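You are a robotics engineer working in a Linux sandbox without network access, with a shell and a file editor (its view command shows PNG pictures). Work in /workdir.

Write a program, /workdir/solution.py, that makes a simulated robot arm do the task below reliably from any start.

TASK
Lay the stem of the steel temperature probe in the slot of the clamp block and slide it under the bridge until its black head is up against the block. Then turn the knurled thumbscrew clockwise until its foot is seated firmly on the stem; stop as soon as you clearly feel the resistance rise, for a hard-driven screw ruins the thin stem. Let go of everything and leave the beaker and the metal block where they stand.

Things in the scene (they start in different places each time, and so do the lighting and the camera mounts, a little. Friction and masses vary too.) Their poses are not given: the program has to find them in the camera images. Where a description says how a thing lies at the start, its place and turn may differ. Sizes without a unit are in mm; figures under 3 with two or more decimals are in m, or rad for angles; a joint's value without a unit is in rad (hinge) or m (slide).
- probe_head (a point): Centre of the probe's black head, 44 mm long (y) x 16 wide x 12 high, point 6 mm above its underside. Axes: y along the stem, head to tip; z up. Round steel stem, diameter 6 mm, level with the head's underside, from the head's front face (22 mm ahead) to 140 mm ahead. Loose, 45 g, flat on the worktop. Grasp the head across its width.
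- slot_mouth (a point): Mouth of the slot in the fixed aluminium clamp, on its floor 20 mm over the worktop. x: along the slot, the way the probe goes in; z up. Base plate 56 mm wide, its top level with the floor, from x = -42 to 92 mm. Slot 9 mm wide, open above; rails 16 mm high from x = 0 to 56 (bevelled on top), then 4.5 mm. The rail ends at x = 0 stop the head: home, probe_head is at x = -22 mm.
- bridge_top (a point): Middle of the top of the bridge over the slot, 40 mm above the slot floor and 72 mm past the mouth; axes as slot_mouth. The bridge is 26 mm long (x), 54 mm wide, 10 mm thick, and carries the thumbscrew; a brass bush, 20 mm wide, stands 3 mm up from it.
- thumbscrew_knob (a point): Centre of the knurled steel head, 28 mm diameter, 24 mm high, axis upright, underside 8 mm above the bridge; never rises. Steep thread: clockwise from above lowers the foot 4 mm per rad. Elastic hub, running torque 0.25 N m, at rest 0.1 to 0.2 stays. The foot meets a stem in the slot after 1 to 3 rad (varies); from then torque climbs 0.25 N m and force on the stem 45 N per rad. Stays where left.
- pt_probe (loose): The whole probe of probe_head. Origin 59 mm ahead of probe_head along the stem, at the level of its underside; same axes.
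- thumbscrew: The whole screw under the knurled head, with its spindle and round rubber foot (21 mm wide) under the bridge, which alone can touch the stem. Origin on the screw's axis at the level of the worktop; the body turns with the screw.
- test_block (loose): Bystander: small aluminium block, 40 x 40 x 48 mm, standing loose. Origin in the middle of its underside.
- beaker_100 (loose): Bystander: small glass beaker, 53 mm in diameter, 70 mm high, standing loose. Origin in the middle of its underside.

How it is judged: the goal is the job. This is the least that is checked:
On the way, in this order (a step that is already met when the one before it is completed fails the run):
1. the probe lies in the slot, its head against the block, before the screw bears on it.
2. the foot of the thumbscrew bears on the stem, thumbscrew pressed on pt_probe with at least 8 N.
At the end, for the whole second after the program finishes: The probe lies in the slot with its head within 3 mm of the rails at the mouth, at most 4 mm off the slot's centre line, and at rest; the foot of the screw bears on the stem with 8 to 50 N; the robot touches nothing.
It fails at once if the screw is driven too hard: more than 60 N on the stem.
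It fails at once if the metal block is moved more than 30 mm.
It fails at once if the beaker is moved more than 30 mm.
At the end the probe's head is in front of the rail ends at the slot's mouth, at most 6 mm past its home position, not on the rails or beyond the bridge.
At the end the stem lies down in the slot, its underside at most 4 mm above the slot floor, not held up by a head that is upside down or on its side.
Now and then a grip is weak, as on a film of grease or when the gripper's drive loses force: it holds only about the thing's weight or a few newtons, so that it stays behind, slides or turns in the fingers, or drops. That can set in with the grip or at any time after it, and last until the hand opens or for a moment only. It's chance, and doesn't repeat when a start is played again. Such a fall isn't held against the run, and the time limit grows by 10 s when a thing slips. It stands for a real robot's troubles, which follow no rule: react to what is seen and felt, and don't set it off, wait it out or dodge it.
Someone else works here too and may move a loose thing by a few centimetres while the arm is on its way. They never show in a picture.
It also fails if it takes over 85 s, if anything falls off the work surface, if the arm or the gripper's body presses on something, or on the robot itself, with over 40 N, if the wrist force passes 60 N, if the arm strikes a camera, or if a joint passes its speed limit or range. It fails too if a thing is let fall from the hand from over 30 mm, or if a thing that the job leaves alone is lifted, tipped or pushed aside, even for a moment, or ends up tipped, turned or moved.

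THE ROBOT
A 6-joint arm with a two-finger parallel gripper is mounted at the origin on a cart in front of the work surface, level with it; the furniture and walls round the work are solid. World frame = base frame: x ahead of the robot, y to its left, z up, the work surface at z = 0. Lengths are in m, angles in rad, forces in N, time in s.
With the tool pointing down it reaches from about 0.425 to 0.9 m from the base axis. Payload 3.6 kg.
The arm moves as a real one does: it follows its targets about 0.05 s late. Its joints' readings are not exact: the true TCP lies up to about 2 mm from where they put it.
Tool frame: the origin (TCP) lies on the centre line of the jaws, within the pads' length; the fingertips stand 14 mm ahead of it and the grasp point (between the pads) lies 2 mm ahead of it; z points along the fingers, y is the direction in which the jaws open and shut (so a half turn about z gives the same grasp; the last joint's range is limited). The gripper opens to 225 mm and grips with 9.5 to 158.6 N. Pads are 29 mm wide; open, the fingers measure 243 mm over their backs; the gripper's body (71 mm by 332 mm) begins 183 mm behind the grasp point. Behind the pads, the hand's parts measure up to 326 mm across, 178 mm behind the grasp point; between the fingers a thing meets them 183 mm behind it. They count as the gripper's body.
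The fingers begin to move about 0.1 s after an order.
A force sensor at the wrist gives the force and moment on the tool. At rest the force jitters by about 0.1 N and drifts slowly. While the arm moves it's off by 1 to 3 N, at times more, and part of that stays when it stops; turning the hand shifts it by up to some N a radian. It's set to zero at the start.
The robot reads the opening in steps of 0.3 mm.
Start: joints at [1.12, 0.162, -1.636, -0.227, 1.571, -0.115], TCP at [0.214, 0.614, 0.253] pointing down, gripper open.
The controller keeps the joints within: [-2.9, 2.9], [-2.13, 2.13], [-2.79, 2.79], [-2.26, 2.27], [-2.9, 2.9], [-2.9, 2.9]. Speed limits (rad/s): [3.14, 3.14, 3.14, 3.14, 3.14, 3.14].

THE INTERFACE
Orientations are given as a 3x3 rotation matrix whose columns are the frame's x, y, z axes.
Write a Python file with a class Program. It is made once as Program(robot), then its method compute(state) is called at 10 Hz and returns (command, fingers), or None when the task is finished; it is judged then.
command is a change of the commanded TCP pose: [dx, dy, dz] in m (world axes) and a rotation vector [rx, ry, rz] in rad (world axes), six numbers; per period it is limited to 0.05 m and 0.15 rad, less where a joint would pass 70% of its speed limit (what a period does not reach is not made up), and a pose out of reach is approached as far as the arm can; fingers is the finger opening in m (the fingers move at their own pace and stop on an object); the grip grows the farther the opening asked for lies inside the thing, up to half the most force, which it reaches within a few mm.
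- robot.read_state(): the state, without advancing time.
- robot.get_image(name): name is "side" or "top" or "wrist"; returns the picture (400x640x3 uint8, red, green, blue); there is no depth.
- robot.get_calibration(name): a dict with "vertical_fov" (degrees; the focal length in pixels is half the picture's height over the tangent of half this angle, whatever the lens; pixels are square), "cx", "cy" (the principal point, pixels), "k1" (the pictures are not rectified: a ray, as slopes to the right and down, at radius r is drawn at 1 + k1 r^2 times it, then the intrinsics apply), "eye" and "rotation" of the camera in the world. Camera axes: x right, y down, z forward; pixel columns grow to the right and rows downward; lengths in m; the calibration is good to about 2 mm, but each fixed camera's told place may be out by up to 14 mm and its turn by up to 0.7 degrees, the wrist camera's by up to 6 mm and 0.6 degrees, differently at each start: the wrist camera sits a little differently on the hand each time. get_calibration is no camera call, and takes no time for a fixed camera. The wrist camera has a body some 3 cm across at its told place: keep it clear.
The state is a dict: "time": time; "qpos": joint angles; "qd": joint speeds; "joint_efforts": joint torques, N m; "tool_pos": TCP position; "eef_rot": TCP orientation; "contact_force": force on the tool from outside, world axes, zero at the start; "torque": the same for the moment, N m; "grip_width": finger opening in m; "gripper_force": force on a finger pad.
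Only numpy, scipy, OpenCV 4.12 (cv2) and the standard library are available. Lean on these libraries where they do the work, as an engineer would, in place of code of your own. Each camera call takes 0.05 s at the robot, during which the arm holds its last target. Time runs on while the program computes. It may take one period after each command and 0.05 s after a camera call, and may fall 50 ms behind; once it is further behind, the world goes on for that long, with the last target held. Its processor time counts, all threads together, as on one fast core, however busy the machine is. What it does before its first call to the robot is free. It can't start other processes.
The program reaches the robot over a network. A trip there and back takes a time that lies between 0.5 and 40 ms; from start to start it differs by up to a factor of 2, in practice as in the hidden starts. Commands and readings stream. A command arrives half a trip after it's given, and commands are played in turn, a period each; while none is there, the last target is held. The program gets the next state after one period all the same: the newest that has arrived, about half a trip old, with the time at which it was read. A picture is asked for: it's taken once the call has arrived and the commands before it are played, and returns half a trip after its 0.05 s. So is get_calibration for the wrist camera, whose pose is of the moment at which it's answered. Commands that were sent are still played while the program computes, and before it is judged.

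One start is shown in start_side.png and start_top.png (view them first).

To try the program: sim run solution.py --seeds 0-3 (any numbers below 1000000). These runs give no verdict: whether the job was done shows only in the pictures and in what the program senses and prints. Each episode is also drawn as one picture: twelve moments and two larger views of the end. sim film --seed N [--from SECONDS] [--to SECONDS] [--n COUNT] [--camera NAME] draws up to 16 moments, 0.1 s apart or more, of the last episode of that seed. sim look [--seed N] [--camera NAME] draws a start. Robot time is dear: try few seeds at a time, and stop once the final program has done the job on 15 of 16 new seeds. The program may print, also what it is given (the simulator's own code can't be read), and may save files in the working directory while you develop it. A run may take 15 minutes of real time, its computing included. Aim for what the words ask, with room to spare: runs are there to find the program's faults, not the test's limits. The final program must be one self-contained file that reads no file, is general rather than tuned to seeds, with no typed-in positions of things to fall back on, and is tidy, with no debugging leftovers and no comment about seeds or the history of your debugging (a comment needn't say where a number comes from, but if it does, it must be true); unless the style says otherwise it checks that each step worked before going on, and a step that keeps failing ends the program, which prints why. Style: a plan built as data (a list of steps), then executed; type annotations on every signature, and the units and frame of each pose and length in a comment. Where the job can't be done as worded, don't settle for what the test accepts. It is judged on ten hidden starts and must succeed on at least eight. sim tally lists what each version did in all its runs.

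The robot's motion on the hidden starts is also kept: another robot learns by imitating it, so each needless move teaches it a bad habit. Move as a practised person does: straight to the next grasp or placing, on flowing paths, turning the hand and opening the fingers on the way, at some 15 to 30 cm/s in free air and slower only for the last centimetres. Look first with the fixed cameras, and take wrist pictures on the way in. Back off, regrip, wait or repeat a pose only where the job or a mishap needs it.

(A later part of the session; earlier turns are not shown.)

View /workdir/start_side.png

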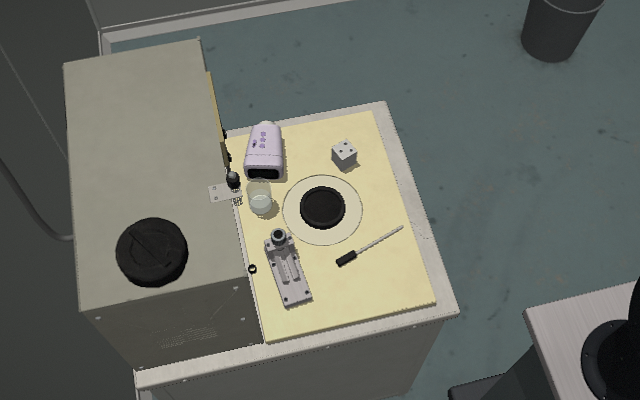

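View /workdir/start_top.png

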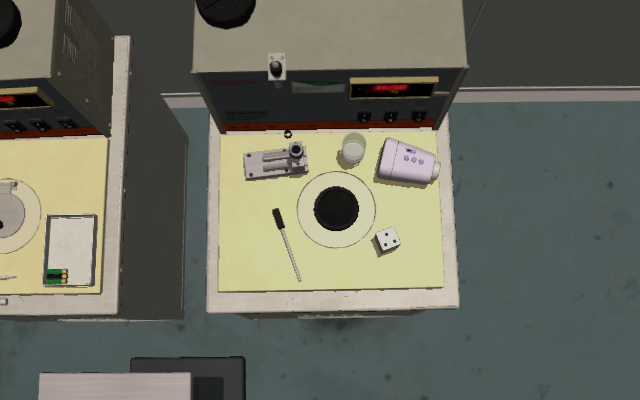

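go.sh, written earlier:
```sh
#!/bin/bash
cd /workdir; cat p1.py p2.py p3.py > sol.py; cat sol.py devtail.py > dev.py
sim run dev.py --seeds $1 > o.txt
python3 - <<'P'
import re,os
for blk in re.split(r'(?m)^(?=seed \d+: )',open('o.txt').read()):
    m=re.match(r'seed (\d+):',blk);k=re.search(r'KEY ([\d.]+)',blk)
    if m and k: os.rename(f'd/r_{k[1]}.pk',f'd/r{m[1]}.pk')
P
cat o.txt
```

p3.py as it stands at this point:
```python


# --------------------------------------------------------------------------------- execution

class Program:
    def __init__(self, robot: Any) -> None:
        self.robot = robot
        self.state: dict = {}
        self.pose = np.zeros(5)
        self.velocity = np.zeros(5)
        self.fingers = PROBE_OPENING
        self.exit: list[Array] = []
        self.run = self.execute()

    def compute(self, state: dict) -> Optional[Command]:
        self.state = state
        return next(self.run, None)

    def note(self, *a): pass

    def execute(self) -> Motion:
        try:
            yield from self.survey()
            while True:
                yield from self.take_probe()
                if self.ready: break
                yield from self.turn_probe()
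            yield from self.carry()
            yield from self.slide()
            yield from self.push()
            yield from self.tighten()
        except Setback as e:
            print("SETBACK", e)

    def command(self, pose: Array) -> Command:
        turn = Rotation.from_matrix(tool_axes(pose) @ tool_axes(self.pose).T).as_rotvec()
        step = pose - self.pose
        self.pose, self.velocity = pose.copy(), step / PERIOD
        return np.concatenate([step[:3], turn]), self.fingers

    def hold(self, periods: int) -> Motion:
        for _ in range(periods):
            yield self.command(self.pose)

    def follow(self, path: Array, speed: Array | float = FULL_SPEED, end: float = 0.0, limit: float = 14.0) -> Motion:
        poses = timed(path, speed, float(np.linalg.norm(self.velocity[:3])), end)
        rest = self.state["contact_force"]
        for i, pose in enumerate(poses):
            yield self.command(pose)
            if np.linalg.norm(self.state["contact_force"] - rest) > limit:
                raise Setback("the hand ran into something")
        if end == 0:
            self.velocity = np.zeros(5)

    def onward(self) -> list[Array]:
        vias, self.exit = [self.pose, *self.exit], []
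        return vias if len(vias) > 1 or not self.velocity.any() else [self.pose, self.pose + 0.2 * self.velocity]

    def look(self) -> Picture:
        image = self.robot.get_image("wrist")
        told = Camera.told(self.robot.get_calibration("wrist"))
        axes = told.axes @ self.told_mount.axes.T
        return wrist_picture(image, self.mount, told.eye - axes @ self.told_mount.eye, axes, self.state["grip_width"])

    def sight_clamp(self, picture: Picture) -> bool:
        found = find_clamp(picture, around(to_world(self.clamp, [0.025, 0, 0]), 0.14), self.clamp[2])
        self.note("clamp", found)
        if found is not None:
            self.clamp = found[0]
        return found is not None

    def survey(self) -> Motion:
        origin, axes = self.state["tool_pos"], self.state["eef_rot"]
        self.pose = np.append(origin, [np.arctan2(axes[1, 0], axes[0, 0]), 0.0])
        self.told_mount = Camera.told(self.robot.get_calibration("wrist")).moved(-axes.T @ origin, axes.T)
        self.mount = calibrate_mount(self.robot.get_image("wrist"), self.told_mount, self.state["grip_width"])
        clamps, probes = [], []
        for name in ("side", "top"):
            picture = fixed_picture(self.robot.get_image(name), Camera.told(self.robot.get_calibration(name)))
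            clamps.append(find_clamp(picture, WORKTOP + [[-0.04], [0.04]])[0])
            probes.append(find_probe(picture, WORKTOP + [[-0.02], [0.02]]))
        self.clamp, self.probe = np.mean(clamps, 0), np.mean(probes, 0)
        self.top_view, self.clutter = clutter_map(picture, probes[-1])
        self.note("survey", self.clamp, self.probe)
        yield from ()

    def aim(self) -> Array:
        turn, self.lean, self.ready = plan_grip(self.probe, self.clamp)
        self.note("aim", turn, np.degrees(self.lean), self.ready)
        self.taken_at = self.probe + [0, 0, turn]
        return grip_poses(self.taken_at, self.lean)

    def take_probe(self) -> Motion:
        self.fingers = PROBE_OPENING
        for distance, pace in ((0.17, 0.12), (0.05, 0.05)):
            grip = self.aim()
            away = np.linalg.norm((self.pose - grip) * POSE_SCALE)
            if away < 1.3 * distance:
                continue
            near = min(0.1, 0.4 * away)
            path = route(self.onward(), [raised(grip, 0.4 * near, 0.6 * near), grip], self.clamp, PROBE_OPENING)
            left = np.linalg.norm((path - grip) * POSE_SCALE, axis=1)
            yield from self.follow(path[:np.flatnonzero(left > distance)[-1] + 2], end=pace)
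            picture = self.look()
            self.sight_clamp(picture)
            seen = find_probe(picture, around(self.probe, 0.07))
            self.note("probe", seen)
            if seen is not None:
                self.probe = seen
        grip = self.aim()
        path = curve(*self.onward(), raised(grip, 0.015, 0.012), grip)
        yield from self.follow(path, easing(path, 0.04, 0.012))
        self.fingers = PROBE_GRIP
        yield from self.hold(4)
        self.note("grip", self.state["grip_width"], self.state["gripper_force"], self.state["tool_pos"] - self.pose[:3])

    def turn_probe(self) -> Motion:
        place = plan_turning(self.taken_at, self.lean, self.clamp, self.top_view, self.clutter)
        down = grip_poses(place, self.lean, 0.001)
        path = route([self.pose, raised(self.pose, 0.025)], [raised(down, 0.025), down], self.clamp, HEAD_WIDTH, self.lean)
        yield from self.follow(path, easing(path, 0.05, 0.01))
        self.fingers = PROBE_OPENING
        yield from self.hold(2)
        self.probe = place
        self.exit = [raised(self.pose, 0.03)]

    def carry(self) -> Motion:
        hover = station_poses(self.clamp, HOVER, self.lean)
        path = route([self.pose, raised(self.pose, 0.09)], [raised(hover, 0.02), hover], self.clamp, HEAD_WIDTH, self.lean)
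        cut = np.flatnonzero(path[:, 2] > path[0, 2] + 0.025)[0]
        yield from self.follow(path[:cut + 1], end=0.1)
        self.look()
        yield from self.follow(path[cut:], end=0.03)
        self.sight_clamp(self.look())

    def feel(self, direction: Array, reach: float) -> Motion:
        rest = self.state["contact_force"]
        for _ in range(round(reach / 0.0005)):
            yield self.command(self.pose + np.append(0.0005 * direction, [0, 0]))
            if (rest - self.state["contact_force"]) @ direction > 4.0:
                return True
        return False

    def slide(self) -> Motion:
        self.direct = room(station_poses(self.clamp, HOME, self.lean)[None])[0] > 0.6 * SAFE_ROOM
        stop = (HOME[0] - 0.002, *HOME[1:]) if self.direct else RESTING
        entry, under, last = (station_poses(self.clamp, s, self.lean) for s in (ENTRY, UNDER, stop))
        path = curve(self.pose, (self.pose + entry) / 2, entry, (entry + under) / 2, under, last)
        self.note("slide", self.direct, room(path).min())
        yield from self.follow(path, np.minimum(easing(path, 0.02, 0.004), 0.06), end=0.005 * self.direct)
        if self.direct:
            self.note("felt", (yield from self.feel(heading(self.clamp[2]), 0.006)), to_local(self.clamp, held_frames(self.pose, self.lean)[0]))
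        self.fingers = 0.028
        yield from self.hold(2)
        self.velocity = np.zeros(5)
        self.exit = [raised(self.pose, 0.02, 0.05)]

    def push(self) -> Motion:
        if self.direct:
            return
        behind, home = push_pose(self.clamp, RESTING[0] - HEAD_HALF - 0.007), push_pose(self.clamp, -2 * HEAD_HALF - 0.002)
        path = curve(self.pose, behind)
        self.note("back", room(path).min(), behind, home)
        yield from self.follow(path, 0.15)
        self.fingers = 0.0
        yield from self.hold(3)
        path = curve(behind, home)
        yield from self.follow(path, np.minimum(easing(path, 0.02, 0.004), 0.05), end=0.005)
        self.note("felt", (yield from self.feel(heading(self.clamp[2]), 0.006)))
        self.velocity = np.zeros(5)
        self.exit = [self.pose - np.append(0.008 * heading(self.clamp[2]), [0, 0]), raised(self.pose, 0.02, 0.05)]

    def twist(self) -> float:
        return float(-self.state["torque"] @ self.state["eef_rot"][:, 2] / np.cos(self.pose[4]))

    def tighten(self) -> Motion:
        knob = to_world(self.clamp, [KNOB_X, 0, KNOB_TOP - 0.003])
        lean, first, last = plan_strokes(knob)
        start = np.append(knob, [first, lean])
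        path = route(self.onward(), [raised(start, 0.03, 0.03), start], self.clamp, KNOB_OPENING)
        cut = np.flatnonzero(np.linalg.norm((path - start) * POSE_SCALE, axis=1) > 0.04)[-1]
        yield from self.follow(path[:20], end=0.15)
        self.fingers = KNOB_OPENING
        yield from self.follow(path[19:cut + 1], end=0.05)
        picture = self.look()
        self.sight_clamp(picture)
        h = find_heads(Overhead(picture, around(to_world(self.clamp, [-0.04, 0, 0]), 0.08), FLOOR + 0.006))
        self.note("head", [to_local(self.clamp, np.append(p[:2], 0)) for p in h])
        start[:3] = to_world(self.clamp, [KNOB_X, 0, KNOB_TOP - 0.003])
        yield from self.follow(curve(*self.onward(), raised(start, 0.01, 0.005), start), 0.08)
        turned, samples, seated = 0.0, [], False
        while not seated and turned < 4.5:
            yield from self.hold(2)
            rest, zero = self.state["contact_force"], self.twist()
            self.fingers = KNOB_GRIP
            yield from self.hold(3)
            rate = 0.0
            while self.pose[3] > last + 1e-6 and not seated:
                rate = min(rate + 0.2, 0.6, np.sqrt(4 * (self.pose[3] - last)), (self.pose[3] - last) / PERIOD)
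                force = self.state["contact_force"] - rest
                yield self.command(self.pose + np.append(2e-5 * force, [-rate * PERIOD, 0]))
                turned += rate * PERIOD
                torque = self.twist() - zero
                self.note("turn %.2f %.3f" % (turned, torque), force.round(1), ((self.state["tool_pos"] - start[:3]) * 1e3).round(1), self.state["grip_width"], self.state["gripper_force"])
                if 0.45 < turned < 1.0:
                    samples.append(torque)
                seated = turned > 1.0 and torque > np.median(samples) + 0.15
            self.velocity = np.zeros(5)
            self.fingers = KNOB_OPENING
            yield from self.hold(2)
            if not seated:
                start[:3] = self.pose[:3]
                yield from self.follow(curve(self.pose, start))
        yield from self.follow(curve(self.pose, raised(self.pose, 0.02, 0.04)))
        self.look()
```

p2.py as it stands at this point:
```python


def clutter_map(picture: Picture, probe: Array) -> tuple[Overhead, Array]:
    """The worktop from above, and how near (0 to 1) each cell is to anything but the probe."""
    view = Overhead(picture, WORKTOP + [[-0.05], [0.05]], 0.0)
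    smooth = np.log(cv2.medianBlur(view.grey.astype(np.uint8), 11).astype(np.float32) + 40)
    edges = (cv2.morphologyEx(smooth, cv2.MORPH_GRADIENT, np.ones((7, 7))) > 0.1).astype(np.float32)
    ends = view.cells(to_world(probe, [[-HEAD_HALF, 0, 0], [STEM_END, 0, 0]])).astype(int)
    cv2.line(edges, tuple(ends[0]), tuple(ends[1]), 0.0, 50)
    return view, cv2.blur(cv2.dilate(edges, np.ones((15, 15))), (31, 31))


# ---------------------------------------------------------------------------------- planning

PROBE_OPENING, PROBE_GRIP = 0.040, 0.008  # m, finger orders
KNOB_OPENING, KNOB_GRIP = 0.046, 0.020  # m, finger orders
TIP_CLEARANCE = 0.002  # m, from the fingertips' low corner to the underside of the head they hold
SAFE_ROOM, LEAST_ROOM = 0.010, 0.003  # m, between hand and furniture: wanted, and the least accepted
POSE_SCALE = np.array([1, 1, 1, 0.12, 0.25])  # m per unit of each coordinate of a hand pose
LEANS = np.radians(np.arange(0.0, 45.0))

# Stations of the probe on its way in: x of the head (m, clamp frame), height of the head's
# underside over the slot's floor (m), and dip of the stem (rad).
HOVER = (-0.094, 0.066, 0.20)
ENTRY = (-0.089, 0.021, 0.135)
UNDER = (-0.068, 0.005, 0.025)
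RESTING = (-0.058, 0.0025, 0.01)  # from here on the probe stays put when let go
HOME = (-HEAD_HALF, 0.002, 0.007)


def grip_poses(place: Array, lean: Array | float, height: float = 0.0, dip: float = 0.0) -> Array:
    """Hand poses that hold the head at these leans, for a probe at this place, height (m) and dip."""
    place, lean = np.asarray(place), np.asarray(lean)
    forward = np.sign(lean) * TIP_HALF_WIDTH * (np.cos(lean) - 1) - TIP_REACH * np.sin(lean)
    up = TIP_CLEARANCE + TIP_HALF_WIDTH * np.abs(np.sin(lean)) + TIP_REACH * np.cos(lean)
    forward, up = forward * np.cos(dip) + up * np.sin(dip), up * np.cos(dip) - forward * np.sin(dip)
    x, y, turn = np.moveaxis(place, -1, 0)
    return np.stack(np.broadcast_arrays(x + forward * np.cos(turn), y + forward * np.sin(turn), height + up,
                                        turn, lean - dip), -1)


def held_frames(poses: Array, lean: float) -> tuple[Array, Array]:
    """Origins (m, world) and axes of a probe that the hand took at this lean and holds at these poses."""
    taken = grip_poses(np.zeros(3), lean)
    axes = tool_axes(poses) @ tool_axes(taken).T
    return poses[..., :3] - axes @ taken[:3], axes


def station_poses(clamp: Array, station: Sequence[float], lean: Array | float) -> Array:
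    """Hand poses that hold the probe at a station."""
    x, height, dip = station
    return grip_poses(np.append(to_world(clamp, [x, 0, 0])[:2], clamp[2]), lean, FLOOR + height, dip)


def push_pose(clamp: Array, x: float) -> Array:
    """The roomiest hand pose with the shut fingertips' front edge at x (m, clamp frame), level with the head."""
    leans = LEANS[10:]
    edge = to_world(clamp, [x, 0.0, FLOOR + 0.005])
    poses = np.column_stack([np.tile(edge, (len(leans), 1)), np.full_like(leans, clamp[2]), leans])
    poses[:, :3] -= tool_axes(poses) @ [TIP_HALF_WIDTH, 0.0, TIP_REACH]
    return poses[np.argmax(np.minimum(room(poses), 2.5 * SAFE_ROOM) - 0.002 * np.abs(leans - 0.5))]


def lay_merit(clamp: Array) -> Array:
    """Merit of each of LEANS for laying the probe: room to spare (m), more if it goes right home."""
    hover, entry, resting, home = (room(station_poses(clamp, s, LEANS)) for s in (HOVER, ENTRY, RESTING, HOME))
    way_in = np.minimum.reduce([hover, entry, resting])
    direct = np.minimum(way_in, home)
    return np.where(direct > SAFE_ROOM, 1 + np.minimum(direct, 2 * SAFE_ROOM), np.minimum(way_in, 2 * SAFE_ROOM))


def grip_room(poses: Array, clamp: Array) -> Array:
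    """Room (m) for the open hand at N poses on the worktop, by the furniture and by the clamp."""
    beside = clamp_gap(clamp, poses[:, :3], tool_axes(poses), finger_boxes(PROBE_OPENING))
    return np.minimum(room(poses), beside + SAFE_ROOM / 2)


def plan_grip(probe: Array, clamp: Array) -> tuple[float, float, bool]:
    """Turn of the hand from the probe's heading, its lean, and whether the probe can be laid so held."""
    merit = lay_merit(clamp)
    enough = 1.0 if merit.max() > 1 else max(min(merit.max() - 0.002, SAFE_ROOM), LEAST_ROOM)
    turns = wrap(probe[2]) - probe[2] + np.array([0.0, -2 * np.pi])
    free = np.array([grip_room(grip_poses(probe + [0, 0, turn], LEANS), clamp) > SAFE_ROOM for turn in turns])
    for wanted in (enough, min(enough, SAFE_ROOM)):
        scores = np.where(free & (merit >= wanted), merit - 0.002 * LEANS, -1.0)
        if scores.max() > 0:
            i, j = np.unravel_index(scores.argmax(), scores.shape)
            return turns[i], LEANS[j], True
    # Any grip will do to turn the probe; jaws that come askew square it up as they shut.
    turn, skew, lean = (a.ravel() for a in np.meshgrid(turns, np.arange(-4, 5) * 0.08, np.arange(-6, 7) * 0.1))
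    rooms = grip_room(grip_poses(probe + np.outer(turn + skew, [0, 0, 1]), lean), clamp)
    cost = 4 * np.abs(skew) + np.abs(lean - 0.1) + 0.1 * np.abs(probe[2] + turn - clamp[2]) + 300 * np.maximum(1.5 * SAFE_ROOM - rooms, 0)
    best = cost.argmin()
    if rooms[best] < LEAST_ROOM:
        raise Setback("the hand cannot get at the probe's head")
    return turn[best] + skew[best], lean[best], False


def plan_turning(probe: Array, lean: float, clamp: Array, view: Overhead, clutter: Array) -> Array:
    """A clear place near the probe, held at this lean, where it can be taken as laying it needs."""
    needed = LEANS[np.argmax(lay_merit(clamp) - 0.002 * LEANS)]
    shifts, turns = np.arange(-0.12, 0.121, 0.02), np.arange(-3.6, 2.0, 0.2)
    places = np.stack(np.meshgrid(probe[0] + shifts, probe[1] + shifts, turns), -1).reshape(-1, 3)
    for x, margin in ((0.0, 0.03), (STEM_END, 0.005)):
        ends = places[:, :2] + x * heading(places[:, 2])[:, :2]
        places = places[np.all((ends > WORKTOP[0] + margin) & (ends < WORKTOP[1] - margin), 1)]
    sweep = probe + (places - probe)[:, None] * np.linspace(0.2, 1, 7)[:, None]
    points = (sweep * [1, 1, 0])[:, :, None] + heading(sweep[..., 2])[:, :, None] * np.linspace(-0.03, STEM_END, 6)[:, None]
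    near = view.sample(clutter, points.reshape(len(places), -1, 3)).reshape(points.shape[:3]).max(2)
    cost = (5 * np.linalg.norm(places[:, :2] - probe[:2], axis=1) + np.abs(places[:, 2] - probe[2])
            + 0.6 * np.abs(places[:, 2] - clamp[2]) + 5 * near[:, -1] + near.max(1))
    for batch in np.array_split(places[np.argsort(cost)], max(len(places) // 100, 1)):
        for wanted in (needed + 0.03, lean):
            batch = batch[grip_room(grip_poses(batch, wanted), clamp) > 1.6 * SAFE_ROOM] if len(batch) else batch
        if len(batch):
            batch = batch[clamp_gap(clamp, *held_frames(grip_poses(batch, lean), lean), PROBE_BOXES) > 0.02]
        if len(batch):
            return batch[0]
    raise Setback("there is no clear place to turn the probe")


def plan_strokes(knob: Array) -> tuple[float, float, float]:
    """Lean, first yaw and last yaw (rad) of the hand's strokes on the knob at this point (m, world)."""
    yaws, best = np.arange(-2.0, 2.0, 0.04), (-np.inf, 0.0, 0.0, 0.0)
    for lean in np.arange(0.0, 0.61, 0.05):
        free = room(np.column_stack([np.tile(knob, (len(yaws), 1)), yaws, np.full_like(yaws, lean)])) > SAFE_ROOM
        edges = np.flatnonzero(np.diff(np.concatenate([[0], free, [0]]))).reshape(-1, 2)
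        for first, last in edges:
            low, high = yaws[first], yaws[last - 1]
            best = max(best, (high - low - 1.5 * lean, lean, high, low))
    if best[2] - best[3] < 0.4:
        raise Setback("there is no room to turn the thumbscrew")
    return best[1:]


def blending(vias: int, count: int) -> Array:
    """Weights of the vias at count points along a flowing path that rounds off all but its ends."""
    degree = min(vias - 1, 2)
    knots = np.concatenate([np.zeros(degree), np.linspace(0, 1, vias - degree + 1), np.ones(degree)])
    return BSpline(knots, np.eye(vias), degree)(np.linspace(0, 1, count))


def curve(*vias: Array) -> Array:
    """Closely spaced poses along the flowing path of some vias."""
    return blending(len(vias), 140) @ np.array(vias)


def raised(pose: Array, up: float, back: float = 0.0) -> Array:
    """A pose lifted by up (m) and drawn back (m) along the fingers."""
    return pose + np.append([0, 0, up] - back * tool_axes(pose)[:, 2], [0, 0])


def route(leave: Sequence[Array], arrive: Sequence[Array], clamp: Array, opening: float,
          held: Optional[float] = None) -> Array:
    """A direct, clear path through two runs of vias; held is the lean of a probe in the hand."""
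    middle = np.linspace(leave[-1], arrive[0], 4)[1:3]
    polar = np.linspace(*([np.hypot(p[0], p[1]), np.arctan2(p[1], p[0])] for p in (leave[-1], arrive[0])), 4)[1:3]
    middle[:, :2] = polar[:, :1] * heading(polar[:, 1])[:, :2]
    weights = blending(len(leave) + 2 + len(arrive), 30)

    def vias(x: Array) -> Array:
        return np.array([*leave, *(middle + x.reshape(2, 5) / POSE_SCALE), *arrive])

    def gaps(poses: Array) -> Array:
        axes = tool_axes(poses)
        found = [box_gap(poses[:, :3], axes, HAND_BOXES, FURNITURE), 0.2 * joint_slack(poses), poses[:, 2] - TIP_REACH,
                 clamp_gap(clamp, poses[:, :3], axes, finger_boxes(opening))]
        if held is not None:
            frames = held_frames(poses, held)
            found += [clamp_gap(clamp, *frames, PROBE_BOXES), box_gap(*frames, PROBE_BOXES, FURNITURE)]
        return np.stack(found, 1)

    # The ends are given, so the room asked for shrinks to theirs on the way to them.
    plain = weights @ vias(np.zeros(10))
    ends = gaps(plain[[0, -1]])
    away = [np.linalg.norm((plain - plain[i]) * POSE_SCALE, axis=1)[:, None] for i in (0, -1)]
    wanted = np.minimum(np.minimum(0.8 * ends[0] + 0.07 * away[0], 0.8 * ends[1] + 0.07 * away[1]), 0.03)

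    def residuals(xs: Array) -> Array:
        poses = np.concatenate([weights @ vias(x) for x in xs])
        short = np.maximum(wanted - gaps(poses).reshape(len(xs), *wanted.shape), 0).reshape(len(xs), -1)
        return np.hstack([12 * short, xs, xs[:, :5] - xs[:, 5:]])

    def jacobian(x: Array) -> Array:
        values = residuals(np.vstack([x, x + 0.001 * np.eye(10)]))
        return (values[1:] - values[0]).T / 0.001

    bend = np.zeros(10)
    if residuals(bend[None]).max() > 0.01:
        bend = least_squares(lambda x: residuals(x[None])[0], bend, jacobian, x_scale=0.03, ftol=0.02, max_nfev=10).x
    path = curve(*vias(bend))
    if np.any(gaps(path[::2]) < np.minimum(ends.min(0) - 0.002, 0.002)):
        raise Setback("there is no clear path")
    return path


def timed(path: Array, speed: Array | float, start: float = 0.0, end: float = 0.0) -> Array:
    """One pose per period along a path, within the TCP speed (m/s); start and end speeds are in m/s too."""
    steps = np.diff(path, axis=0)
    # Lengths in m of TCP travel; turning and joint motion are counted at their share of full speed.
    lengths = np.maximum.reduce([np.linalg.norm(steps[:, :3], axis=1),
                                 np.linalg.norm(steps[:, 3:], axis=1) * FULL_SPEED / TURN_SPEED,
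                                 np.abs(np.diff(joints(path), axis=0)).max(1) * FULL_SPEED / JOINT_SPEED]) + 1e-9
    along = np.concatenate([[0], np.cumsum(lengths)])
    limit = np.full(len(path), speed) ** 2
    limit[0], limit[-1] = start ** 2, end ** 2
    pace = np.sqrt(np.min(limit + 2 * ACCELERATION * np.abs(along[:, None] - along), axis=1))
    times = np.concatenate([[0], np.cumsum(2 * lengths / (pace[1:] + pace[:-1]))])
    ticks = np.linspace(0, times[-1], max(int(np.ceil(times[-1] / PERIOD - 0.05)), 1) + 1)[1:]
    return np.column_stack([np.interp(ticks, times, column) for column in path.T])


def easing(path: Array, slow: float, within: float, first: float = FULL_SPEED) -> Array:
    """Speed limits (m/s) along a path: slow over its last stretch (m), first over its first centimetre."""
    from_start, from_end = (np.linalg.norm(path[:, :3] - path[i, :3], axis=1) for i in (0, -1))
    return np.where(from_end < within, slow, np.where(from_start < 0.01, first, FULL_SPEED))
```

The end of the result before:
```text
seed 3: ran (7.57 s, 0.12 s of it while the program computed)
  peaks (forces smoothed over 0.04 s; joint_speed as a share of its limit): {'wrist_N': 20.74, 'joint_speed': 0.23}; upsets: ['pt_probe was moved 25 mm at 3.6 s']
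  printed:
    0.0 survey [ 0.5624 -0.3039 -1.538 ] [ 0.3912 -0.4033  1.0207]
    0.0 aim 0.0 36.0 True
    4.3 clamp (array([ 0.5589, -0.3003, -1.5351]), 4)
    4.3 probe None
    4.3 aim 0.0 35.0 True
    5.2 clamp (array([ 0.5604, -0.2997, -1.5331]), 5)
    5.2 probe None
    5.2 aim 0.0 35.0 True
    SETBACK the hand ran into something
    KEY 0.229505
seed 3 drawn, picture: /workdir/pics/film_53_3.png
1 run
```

```bash
cd /workdir; cat > show.py <<'E'
import sys,pickle,cv2,numpy as np
I=[]
for s in sys.argv[1:]:
    r=pickle.load(open(f'd/r{s}.pk','rb'))
    for k in r['img'][3:]:
        im=k['im'][...,::-1].copy();cv2.putText(im,f"{s} {k['name']} {k['st']['time']:.1f}",(5,390),0,.7,(0,255,255),2);I.append(im)
I+=[I[0]*0]*(-len(I)%3);cv2.imwrite('m.png',np.vstack([np.hstack(I[i:i+3]) for i in range(0,len(I),3)]))
E
cat > lg.py <<'E'
import sys,pickle,numpy as np
np.set_printoptions(precision=1,suppress=True,linewidth=200)
L=pickle.load(open(f'd/r{sys.argv[1]}.pk','rb'))['log']
for i,(s,p,f) in enumerate(L):
    if float(sys.argv[2])<=s['time']<=float(sys.argv[3]):
        ref=.0*L[i-1][1][:3]+1*L[i-2][1][:3]
        print('%.2f'%s['time'],p[:3]*1e3,'%.2f %.2f'%tuple(p[3:]),'err',(s['tool_pos']-ref)*1e3,'F',s['contact_force'],'w %.1f g %.0f'%(s['grip_width']*1e3,s['gripper_force']))
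E
python3 show.py 3; python3 lg.py 3 3.8 9
```

View /workdir/m.png

```text
3.84 [ 480.9 -225.3  148.4] 0.94 0.51 err [-5.  -9.9 -0.6] F [1.1 0.1 0.3] w 40.1 g 0
3.94 [ 468.7 -250.9  144. ] 0.95 0.52 err [-5.4 -9.6 -0.6] F [0.5 1.2 1. ] w 40.1 g 0
4.04 [ 457.1 -273.2  140.1] 0.96 0.53 err [-5.8 -9.3 -0.7] F [ 1.5 -0.5  0.4] w 40.1 g 0
4.14 [ 447.9 -290.6  136.6] 0.96 0.54 err [-5.6 -8.  -0.6] F [ 1.  -0.7 -1.1] w 40.1 g 0
4.24 [ 441.1 -303.3  133.6] 0.97 0.55 err [-4.6 -6.1 -0.3] F [ 0.8 -0.7 -0.3] w 40.1 g 0
4.34 [ 433.5 -318.1  129.9] 0.97 0.56 err [-3.2 -4.1  0.2] F [-0.2 -1.5 -0.6] w 40.1 g 0
4.53 [ 424.1 -337.4  123.6] 0.98 0.57 err [-2.7 -4.6  0.2] F [1.1 3.4 0.7] w 40.1 g 0
4.63 [ 413.6 -360.6  113.6] 0.99 0.58 err [-2.1 -6.  -0.3] F [0.2 1.5 1. ] w 40.1 g 0
4.73 [ 402.  -383.7  103.2] 1.00 0.59 err [-2.4 -7.8 -1.6] F [1.1 1.2 0.5] w 40.1 g 0
4.83 [ 391.5 -402.7   94.6] 1.01 0.60 err [-2.9 -7.9 -1.9] F [ 0.1  1.4 -1.3] w 40.1 g 0
4.93 [ 382.8 -417.1   87.7] 1.01 0.60 err [-2.8 -6.4 -1.5] F [-0.1 -0.1 -1. ] w 40.1 g 0
5.03 [ 379.5 -422.4   77. ] 1.02 0.61 err [-2.2 -4.8 -0.9] F [ 0.  -0.6 -1.2] w 40.1 g 0
5.13 [ 379.2 -422.9   69.5] 1.02 0.61 err [-0.5 -1.2 -2.2] F [ 0.2 -3.3  2.6] w 40.1 g 0
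5.23 [ 379.1 -423.    59.3] 1.02 0.61 err [-0.2  1.9 -1.6] F [-1.4 -0.6 -2. ] w 40.1 g 0
5.43 [ 381.6 -419.    46.1] 1.02 0.61 err [ 1.6 -2.7 -0.6] F [ 0.7 -1.1  4.4] w 40.1 g 0
5.53 [ 383.3 -416.1   36.6] 1.02 0.61 err [ 1.3 -1.2 -2.7] F [ 0.1 -0.3  0.4] w 40.1 g 0
5.63 [ 384.1 -414.8   31.8] 1.02 0.61 err [-1.1 -1.8 -2.4] F [-0.3  0.2 -0.5] w 40.1 g 0
5.73 [ 384.7 -413.9   28. ] 1.02 0.61 err [-2.2 -2.2 -1.1] F [-0.5  0.3 -0.1] w 40.1 g 0
5.83 [ 385.3 -412.9   24.2] 1.02 0.61 err [-2.1 -1.8 -1. ] F [ 0.1 -0.2  0. ] w 40.1 g 0
5.93 [ 385.6 -412.4   21.8] 1.02 0.61 err [-1.1 -1.1 -0.9] F [0.1 0.5 0.6] w 40.1 g 0
6.03 [ 385.6 -412.4   21.8] 1.02 0.61 err [-0.4 -0.6 -0.2] F [-3.2 -0.8 12.7] w 40.1 g 6
```

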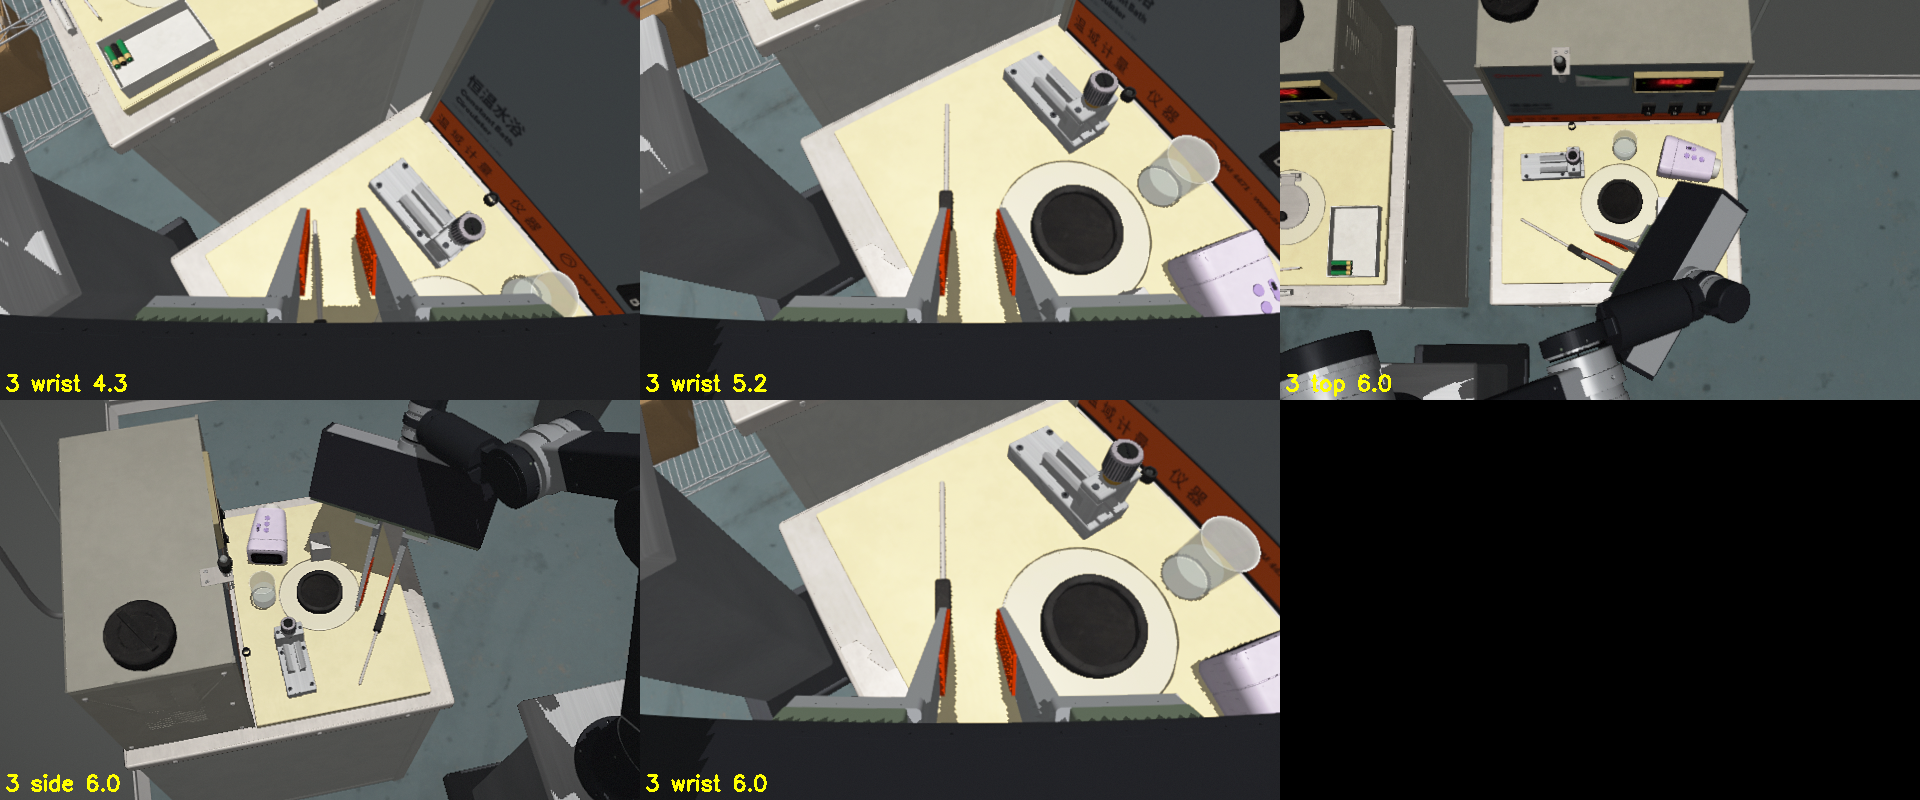

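```bash
cd /workdir; python3 - <<'E'
s=open('p3.py').read()
a=s.index("    def take_probe");b=s.index("        self.fingers = PROBE_GRIP")
s=s[:a]+'''    def sight_probe(self, reach: float) -> None:
        picture = self.look()
        self.sight_clamp(picture)
        seen = find_probe(picture, around(self.probe, reach))
        self.note("probe", seen)
        if seen is None:
            raise Setback("the probe is not where it was")
        self.probe = seen

    def take_probe(self) -> Motion:
        grip = self.aim()
        if self.afar:
            self.fingers = VIEW_OPENING
            path = route(self.onward(), [raised(grip, 0.115, 0.02), raised(grip, 0.085, 0.005)], self.clamp, VIEW_OPENING)
            yield from self.follow(path, end=0.09)
            self.sight_probe(0.09)
            grip = self.aim()
            self.fingers = PROBE_OPENING
            path = route(self.onward(), [raised(grip, 0.045), raised(grip, 0.03)], self.clamp, PROBE_OPENING)
            yield from self.follow(path, 0.13, end=0.05)
            self.sight_probe(0.06)
            grip = self.aim()
            path = curve(*self.onward(), raised(grip, 0.015), grip)
        else:
            path = route(self.onward(), [raised(grip, 0.025), grip], self.clamp, PROBE_OPENING)
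        self.afar = False
        yield from self.follow(path, easing(path, 0.04, 0.012))
'''+s[b:]
s=s.replace("        self.exit: list","        self.afar = True\n        self.exit: list").replace("self.fingers = PROBE_OPENING\n        self.afar = True","self.fingers = VIEW_OPENING\n        self.afar = True").replace("self.exit = [raised(self.pose, 0.03)]","self.exit = [raised(self.pose, 0.02)]")
open('p3.py','w').write(s)
s=open('p2.py').read()
s=s.replace("PROBE_OPENING, PROBE_GRIP = 0.040","VIEW_OPENING = 0.11  # m, wide enough to see a probe that is not quite where it was\nPROBE_OPENING, PROBE_GRIP = 0.040")
s=s.replace('''    limit = np.full(len(path), speed) ** 2
''','''    limit = np.full(len(path), speed) ** 2
    bends = np.linalg.norm(np.diff(steps[:, :3] / lengths[:, None], axis=0), axis=1) / lengths[1:]
    limit[1:-1] = np.minimum(limit[1:-1], np.maximum(1.5 * ACCELERATION / (bends + 1e-9), 0.03 ** 2))
''')
open('p2.py','w').write(s)
E
./go.sh 3; python3 show.py 3; python3 lg.py 3 4 19
```

View /workdir/m.png

```text
seed 3: ran (13.9 s, 0.07 s of it while the program computed)
  peaks (forces smoothed over 0.04 s; joint_speed as a share of its limit): {'wrist_N': 15.56, 'joint_speed': 0.53}; upsets: ['pt_probe was moved 25 mm at 3.6 s']
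  printed:
    0.0 survey [ 0.5624 -0.3039 -1.5381] [ 0.3912 -0.4033  1.0209]
    0.0 aim 0.0 36.0 True
    4.9 clamp (array([ 0.5599, -0.3   , -1.5359]), 5)
    4.9 probe [ 0.3782 -0.3771  1.0351]
    4.9 aim 0.0 35.0 True
    5.8 clamp (array([ 0.5594, -0.2973, -1.535 ]), 5)
    5.8 probe [ 0.3776 -0.3743  1.038 ]
    5.8 aim 0.0 34.0 True
    7.0 grip 0.014064 79.25098873060051 [0.0001 0.0004 0.0003]
    10.2 clamp (array([ 0.5592, -0.2947, -1.5384]), 7)
    10.2 slide True 0.02553487226323875
    SETBACK the hand ran into something
    KEY 0.229505
seed 3 drawn, picture: /workdir/pics/film_54_3.png
1 run
4.09 [ 453.3 -295.8  168.1] 0.99 0.55 err [-6.6 -9.1 -0.3] F [0.8 0.3 0.7] w 109.9 g 0
4.19 [ 438.9 -320.3  163.7] 1.00 0.56 err [-6.6 -9.  -0.5] F [ 1.3  0.9 -0.6] w 109.9 g 0
4.29 [ 424.7 -344.8  158.3] 1.00 0.58 err [-6.1 -8.7 -0.5] F [1.9 0.2 0.9] w 109.9 g 0
4.39 [ 410.7 -368.9  151.3] 1.01 0.60 err [-5.1 -8.4 -0.3] F [0.2 0.1 0.6] w 109.9 g 0
4.49 [ 398.4 -390.   142.8] 1.01 0.61 err [-4.2 -8.2 -0.4] F [0.4 1.1 0.7] w 109.9 g 0
4.59 [ 389.4 -405.5  132.9] 1.02 0.62 err [-3.6 -7.3 -1. ] F [ 0.6 -0.1  1.1] w 109.9 g 0
4.69 [ 384.5 -414.1  121.7] 1.02 0.63 err [-2.5 -5.3 -1.6] F [-0.  -0.8  1.1] w 109.9 g 0
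4.79 [ 383.9 -415.2  110.9] 1.02 0.63 err [-1.2 -2.2 -2.1] F [-0.3 -2.3  0.6] w 109.9 g 0
4.89 [ 383.2 -415.8   99.8] 1.02 0.63 err [-0.4  1.7 -2.1] F [-2.1  2.3 -3. ] w 109.9 g 0
5.08 [ 382.1 -414.7   89.5] 1.02 0.63 err [ 1.4 -2.5 -0.6] F [ 1.  -1.6  3.8] w 109.9 g 0
5.18 [ 380.7 -410.7   84.5] 1.02 0.63 err [ 0.6 -0.6 -1.8] F [-0.8 -0.9 -0.3] w 103.7 g 0
5.28 [ 378.4 -403.3   79.2] 1.03 0.62 err [-0.2  1.7 -1.3] F [-0.8 -0.2 -1.7] w 91.1 g 0
5.38 [ 375.6 -394.7   72.9] 1.03 0.62 err [-1.3  2.9 -3.7] F [ 1.1 -1.2 -0.3] w 77.6 g 0
5.48 [ 373.7 -389.1   67.8] 1.03 0.61 err [-2.9  3.4 -5.6] F [-0.9 -0.7  0. ] w 64.2 g 0
5.58 [ 372.8 -386.6   58.4] 1.03 0.61 err [-3.   2.3 -5.4] F [-0.6  0.1 -0.8] w 50.7 g 0
5.68 [ 372.7 -386.3   51.8] 1.04 0.61 err [-2.   0.8 -5.4] F [-0.6  1.1  0.9] w 41.6 g 0
5.78 [ 372.6 -385.8   43.9] 1.04 0.61 err [-0.8 -1.2 -1.1] F [-0.  -0.3  0.9] w 40.1 g 0
5.98 [ 372.5 -384.7   38.1] 1.04 0.60 err [ 0.1 -1.1 -1. ] F [-0.1 -0.7  2.7] w 40.1 g 0
6.08 [ 372.4 -383.6   34.8] 1.04 0.60 err [-0. -0. -1.] F [-0.4 -0.3 -1.1] w 40.1 g 0
6.18 [ 372.4 -383.3   31.1] 1.04 0.59 err [-0.1  0.7 -0.8] F [ 0.2 -0.5 -0.4] w 40.1 g 0
6.28 [ 372.4 -383.2   27.5] 1.04 0.59 err [ 0.2  0.3 -0.8] F [0.2 0.4 0.8] w 40.1 g 0
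6.38 [ 372.4 -383.2   23.9] 1.04 0.59 err [ 0.2  0.3 -0.9] F [0.1 0.2 0.1] w 40.1 g 0
6.48 [ 372.4 -383.2   21.7] 1.04 0.59 err [ 0.2  0.3 -0.9] F [-0.1 -0.1  0.6] w 40.1 g 0
6.58 [ 372.4 -383.2   21.7] 1.04 0.59 err [ 0.1  0.4 -0.5] F [-0.2  0.2  0.2] w 40.1 g 0
6.68 [ 372.4 -383.2   21.7] 1.04 0.59 err [0.1 0.4 0.3] F [-0.2  0.3 -0.1] w 40.1 g 0
6.78 [ 372.4 -383.2   21.7] 1.04 0.59 err [0.1 0.4 0.3] F [-0.3 -0.1  0.2] w 33.7 g 0
6.88 [ 372.4 -383.2   21.7] 1.04 0.59 err [0.1 0.4 0.3] F [-0.3 -0.1  0.1] w 21.1 g 0
6.98 [ 372.4 -383.1   24.9] 1.04 0.59 err [0.1 0.4 0.3] F [ 0.  -0.1  0.6] w 14.1 g 79
7.08 [ 372.4 -383.1   30. ] 1.04 0.59 err [0.1 0.4 0.3] F [-0.1 -0.1  0.5] w 14.1 g 79
7.18 [ 372.7 -382.8   39.9] 1.03 0.59 err [-0.8  3.  -1.8] F [ 0.1 -0.2 -1.4] w 14.1 g 79
7.28 [ 373.4 -382.2   50.3] 1.03 0.59 err [-1.4  4.6 -0.3] F [ 0.1  0.4 -2.6] w 14.1 g 79
7.38 [ 374.6 -380.9   63.2] 1.01 0.59 err [-1.1  2.6  1.7] F [ 0.3 -0.4 -0.6] w 14.1 g 79
7.58 [ 377.8 -377.8   80.8] 0.98 0.58 err [-1.2  1.8  3.9] F [-0.6  1.1 -4.7] w 14.1 g 79
7.67 [ 384.  -371.6   99.2] 0.91 0.56 err [0.1 0.8 6.8] F [-1.2 -0.6 -3. ] w 14.1 g 79
7.78 [ 391.6 -364.1  110.7] 0.83 0.54 err [ 2.5 -0.7  9.9] F [-0.9 -3.2  0. ] w 14.1 g 79
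7.88 [ 400.7 -355.1  117.4] 0.74 0.51 err [3.  0.2 7.7] F [-0.4 -2.3  2.5] w 14.1 g 79
7.97 [ 411.1 -344.7  120.2] 0.63 0.48 err [3.7 0.6 5.9] F [-1.  -1.   0.7] w 14.1 g 79
8.07 [ 421.2 -334.2  122.3] 0.52 0.45 err [4.7 1.2 4.4] F [ 0.4 -1.8  0.7] w 14.1 g 79
8.18 [ 431.  -323.6  124.2] 0.41 0.43 err [6.3 2.1 4.7] F [ 0.6 -1.3 -0.2] w 14.1 g 79
8.28 [ 440.5 -312.8  126. ] 0.31 0.41 err [6.2 2.5 4.4] F [-1.1  0.5  0.3] w 14.1 g 79
8.38 [ 450.  -301.7  127.7] 0.20 0.38 err [6.2 2.8 4.1] F [-0.1 -1.4  0.8] w 14.1 g 79
8.47 [ 459.4 -290.2  129.2] 0.10 0.36 err [6.3 3.1 3.9] F [ 0.5 -0.8  0.7] w 14.1 g 79
8.57 [ 468.8 -278.3  130.7] -0.00 0.34 err [6.4 3.3 4.4] F [ 0.9 -0.6 -0.4] w 14.1 g 79
8.68 [ 478.  -266.6  131.9] -0.11 0.33 err [7.  3.  6.7] F [ 0.3 -0.4  1.3] w 14.1 g 79
8.78 [ 486.6 -256.2  132.8] -0.22 0.32 err [7.3 3.  7.6] F [-0.4  0.2 -0.1] w 14.1 g 79
8.88 [ 494.8 -247.1  133.4] -0.33 0.31 err [7.2 2.7 7.6] F [-0.4 -0.9 -0.4] w 14.1 g 79
8.97 [ 502.4 -239.1  133.7] -0.45 0.31 err [7.  2.6 7.4] F [ 2.1 -1.1 -0.2] w 14.1 g 79
9.07 [ 509.6 -232.1  133.7] -0.57 0.31 err [5.5 3.4 5.6] F [1.  0.5 0. ] w 14.1 g 79
9.18 [ 516.4 -226.   133.5] -0.70 0.32 err [2.9 4.8 2.6] F [-0.  -0.4 -0.3] w 14.1 g 79
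9.28 [ 522.8 -220.8  133.1] -0.82 0.33 err [2.2 4.6 2. ] F [-1.  -0.9 -0.5] w 14.1 g 79
9.38 [ 528.8 -216.4  132.5] -0.95 0.34 err [2.7 3.9 3. ] F [-1.8  0.1 -0.7] w 14.1 g 79
9.47 [ 534.6 -212.3  131.5] -1.08 0.35 err [4.  2.9 4.9] F [-0.4 -1.4  0.8] w 14.1 g 79
9.57 [ 540.5 -208.3  129.9] -1.20 0.36 err [3.8 2.9 4.5] F [-0.2 -1.2  0.8] w 14.1 g 79
9.68 [ 545.8 -204.6  127.5] -1.32 0.37 err [3.8 2.9 4.2] F [-0.7 -1.6  0.5] w 14.1 g 79
9.78 [ 550.  -201.6  124.3] -1.41 0.38 err [3.6 2.9 3.9] F [-0.3 -0.1  0.4] w 14.1 g 79
9.88 [ 553.2 -199.4  120.2] -1.48 0.39 err [3.2 2.7 3.6] F [ 0.1 -0.5 -0.3] w 14.1 g 79
9.97 [ 555.2 -198.   114.8] -1.52 0.39 err [2.9 2.4 3.3] F [ 0.2 -0.5 -1. ] w 14.1 g 79
10.07 [ 555.8 -197.6  109.3] -1.54 0.39 err [2.5 2.1 2.9] F [ 0.7  0.6 -0.2] w 14.1 g 79
10.18 [ 555.8 -197.7  103.4] -1.54 0.40 err [1.7 1.7 2.6] F [0.5 0.1 1.7] w 14.1 g 79
10.37 [ 555.9 -197.8   97.5] -1.54 0.41 err [1.6 0.4 1. ] F [-1.9 -0.1 -0.4] w 14.1 g 79
10.47 [ 555.9 -197.9   91.5] -1.54 0.42 err [ 4.1 -0.5  2.5] F [ 0.1 -0.6  0.3] w 14.1 g 79
10.57 [ 556.  -198.1   85.5] -1.54 0.43 err [ 2.6 -0.1  0.4] F [-0.4 -0.  -0.8] w 14.1 g 79
10.67 [ 556.  -198.2   79.6] -1.54 0.44 err [ 1.5  0.1 -0.8] F [-0.6 -0.5 -0.9] w 14.1 g 79
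10.77 [ 556.  -198.3   73.6] -1.54 0.44 err [ 0.9  0.1 -1.5] F [-0.5 -0.3 -0.9] w 14.1 g 79
10.87 [ 556.1 -199.    67.7] -1.54 0.46 err [ 0.6  0.2 -1.8] F [-0.6 -0.4 -0.7] w 14.1 g 79
10.97 [ 556.2 -201.1   62.2] -1.54 0.47 err [ 0.4 -0.  -1.9] F [-0.  -0.3 -0.1] w 14.1 g 79
11.07 [ 556.3 -204.8   58.2] -1.54 0.50 err [ 0.6 -0.5 -1.6] F [ 0.8  0.3 -0.4] w 14.1 g 79
11.17 [ 556.4 -208.8   54.5] -1.54 0.52 err [ 0.5 -1.  -1.2] F [ 0.6  0.3 -1. ] w 14.1 g 79
11.27 [ 556.6 -212.7   50.9] -1.54 0.54 err [ 0.5 -1.1 -1. ] F [ 0.4  0.  -0.8] w 14.1 g 79
11.37 [ 556.7 -218.3   48.8] -1.54 0.56 err [ 0.5 -1.1 -1. ] F [1.1 0.3 0.1] w 14.1 g 79
11.47 [ 556.9 -224.1   47.7] -1.54 0.56 err [ 0.4 -1.4 -0.7] F [ 0.  -0.6 -1.1] w 14.1 g 79
11.57 [ 557.1 -230.    46.8] -1.54 0.57 err [ 1.   0.  -0.2] F [ 0.   1.5 -0.3] w 14.1 g 79
11.67 [ 557.3 -235.9   46. ] -1.54 0.57 err [1.1 0.2 0. ] F [ 0.2 -0.  -0.6] w 14.1 g 79
11.77 [ 557.5 -241.8   45.4] -1.54 0.58 err [ 0.9 -0.5  0.2] F [ 0.  -0.3 -0.4] w 14.1 g 79
11.87 [ 557.7 -247.8   44.8] -1.54 0.58 err [ 0.4 -1.   0.1] F [ 1.9  0.3 -0.6] w 14.1 g 79
11.97 [ 557.9 -253.7   44.3] -1.54 0.58 err [-0.2 -1.2 -0.2] F [ 3.1  0.7 -0.7] w 13.8 g 79
12.07 [ 558.  -258.1   44. ] -1.54 0.59 err [-0.7 -0.9 -0.7] F [ 7.6  1.5 -0.3] w 13.8 g 80
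12.17 [ 558.1 -259.3   43.9] -1.54 0.59 err [-1.1  0.3 -1.1] F [11.5  2.5  0.3] w 13.8 g 80
12.27 [ 558.1 -260.6   43.8] -1.54 0.59 err [-1.4  1.9 -1.2] F [13.7  3.3  0.4] w 13.8 g 80
12.37 [ 558.1 -260.6   43.8] -1.54 0.59 err [-1.4  2.2 -1.3] F [14.6  3.8  0.3] w 13.8 g 80
```

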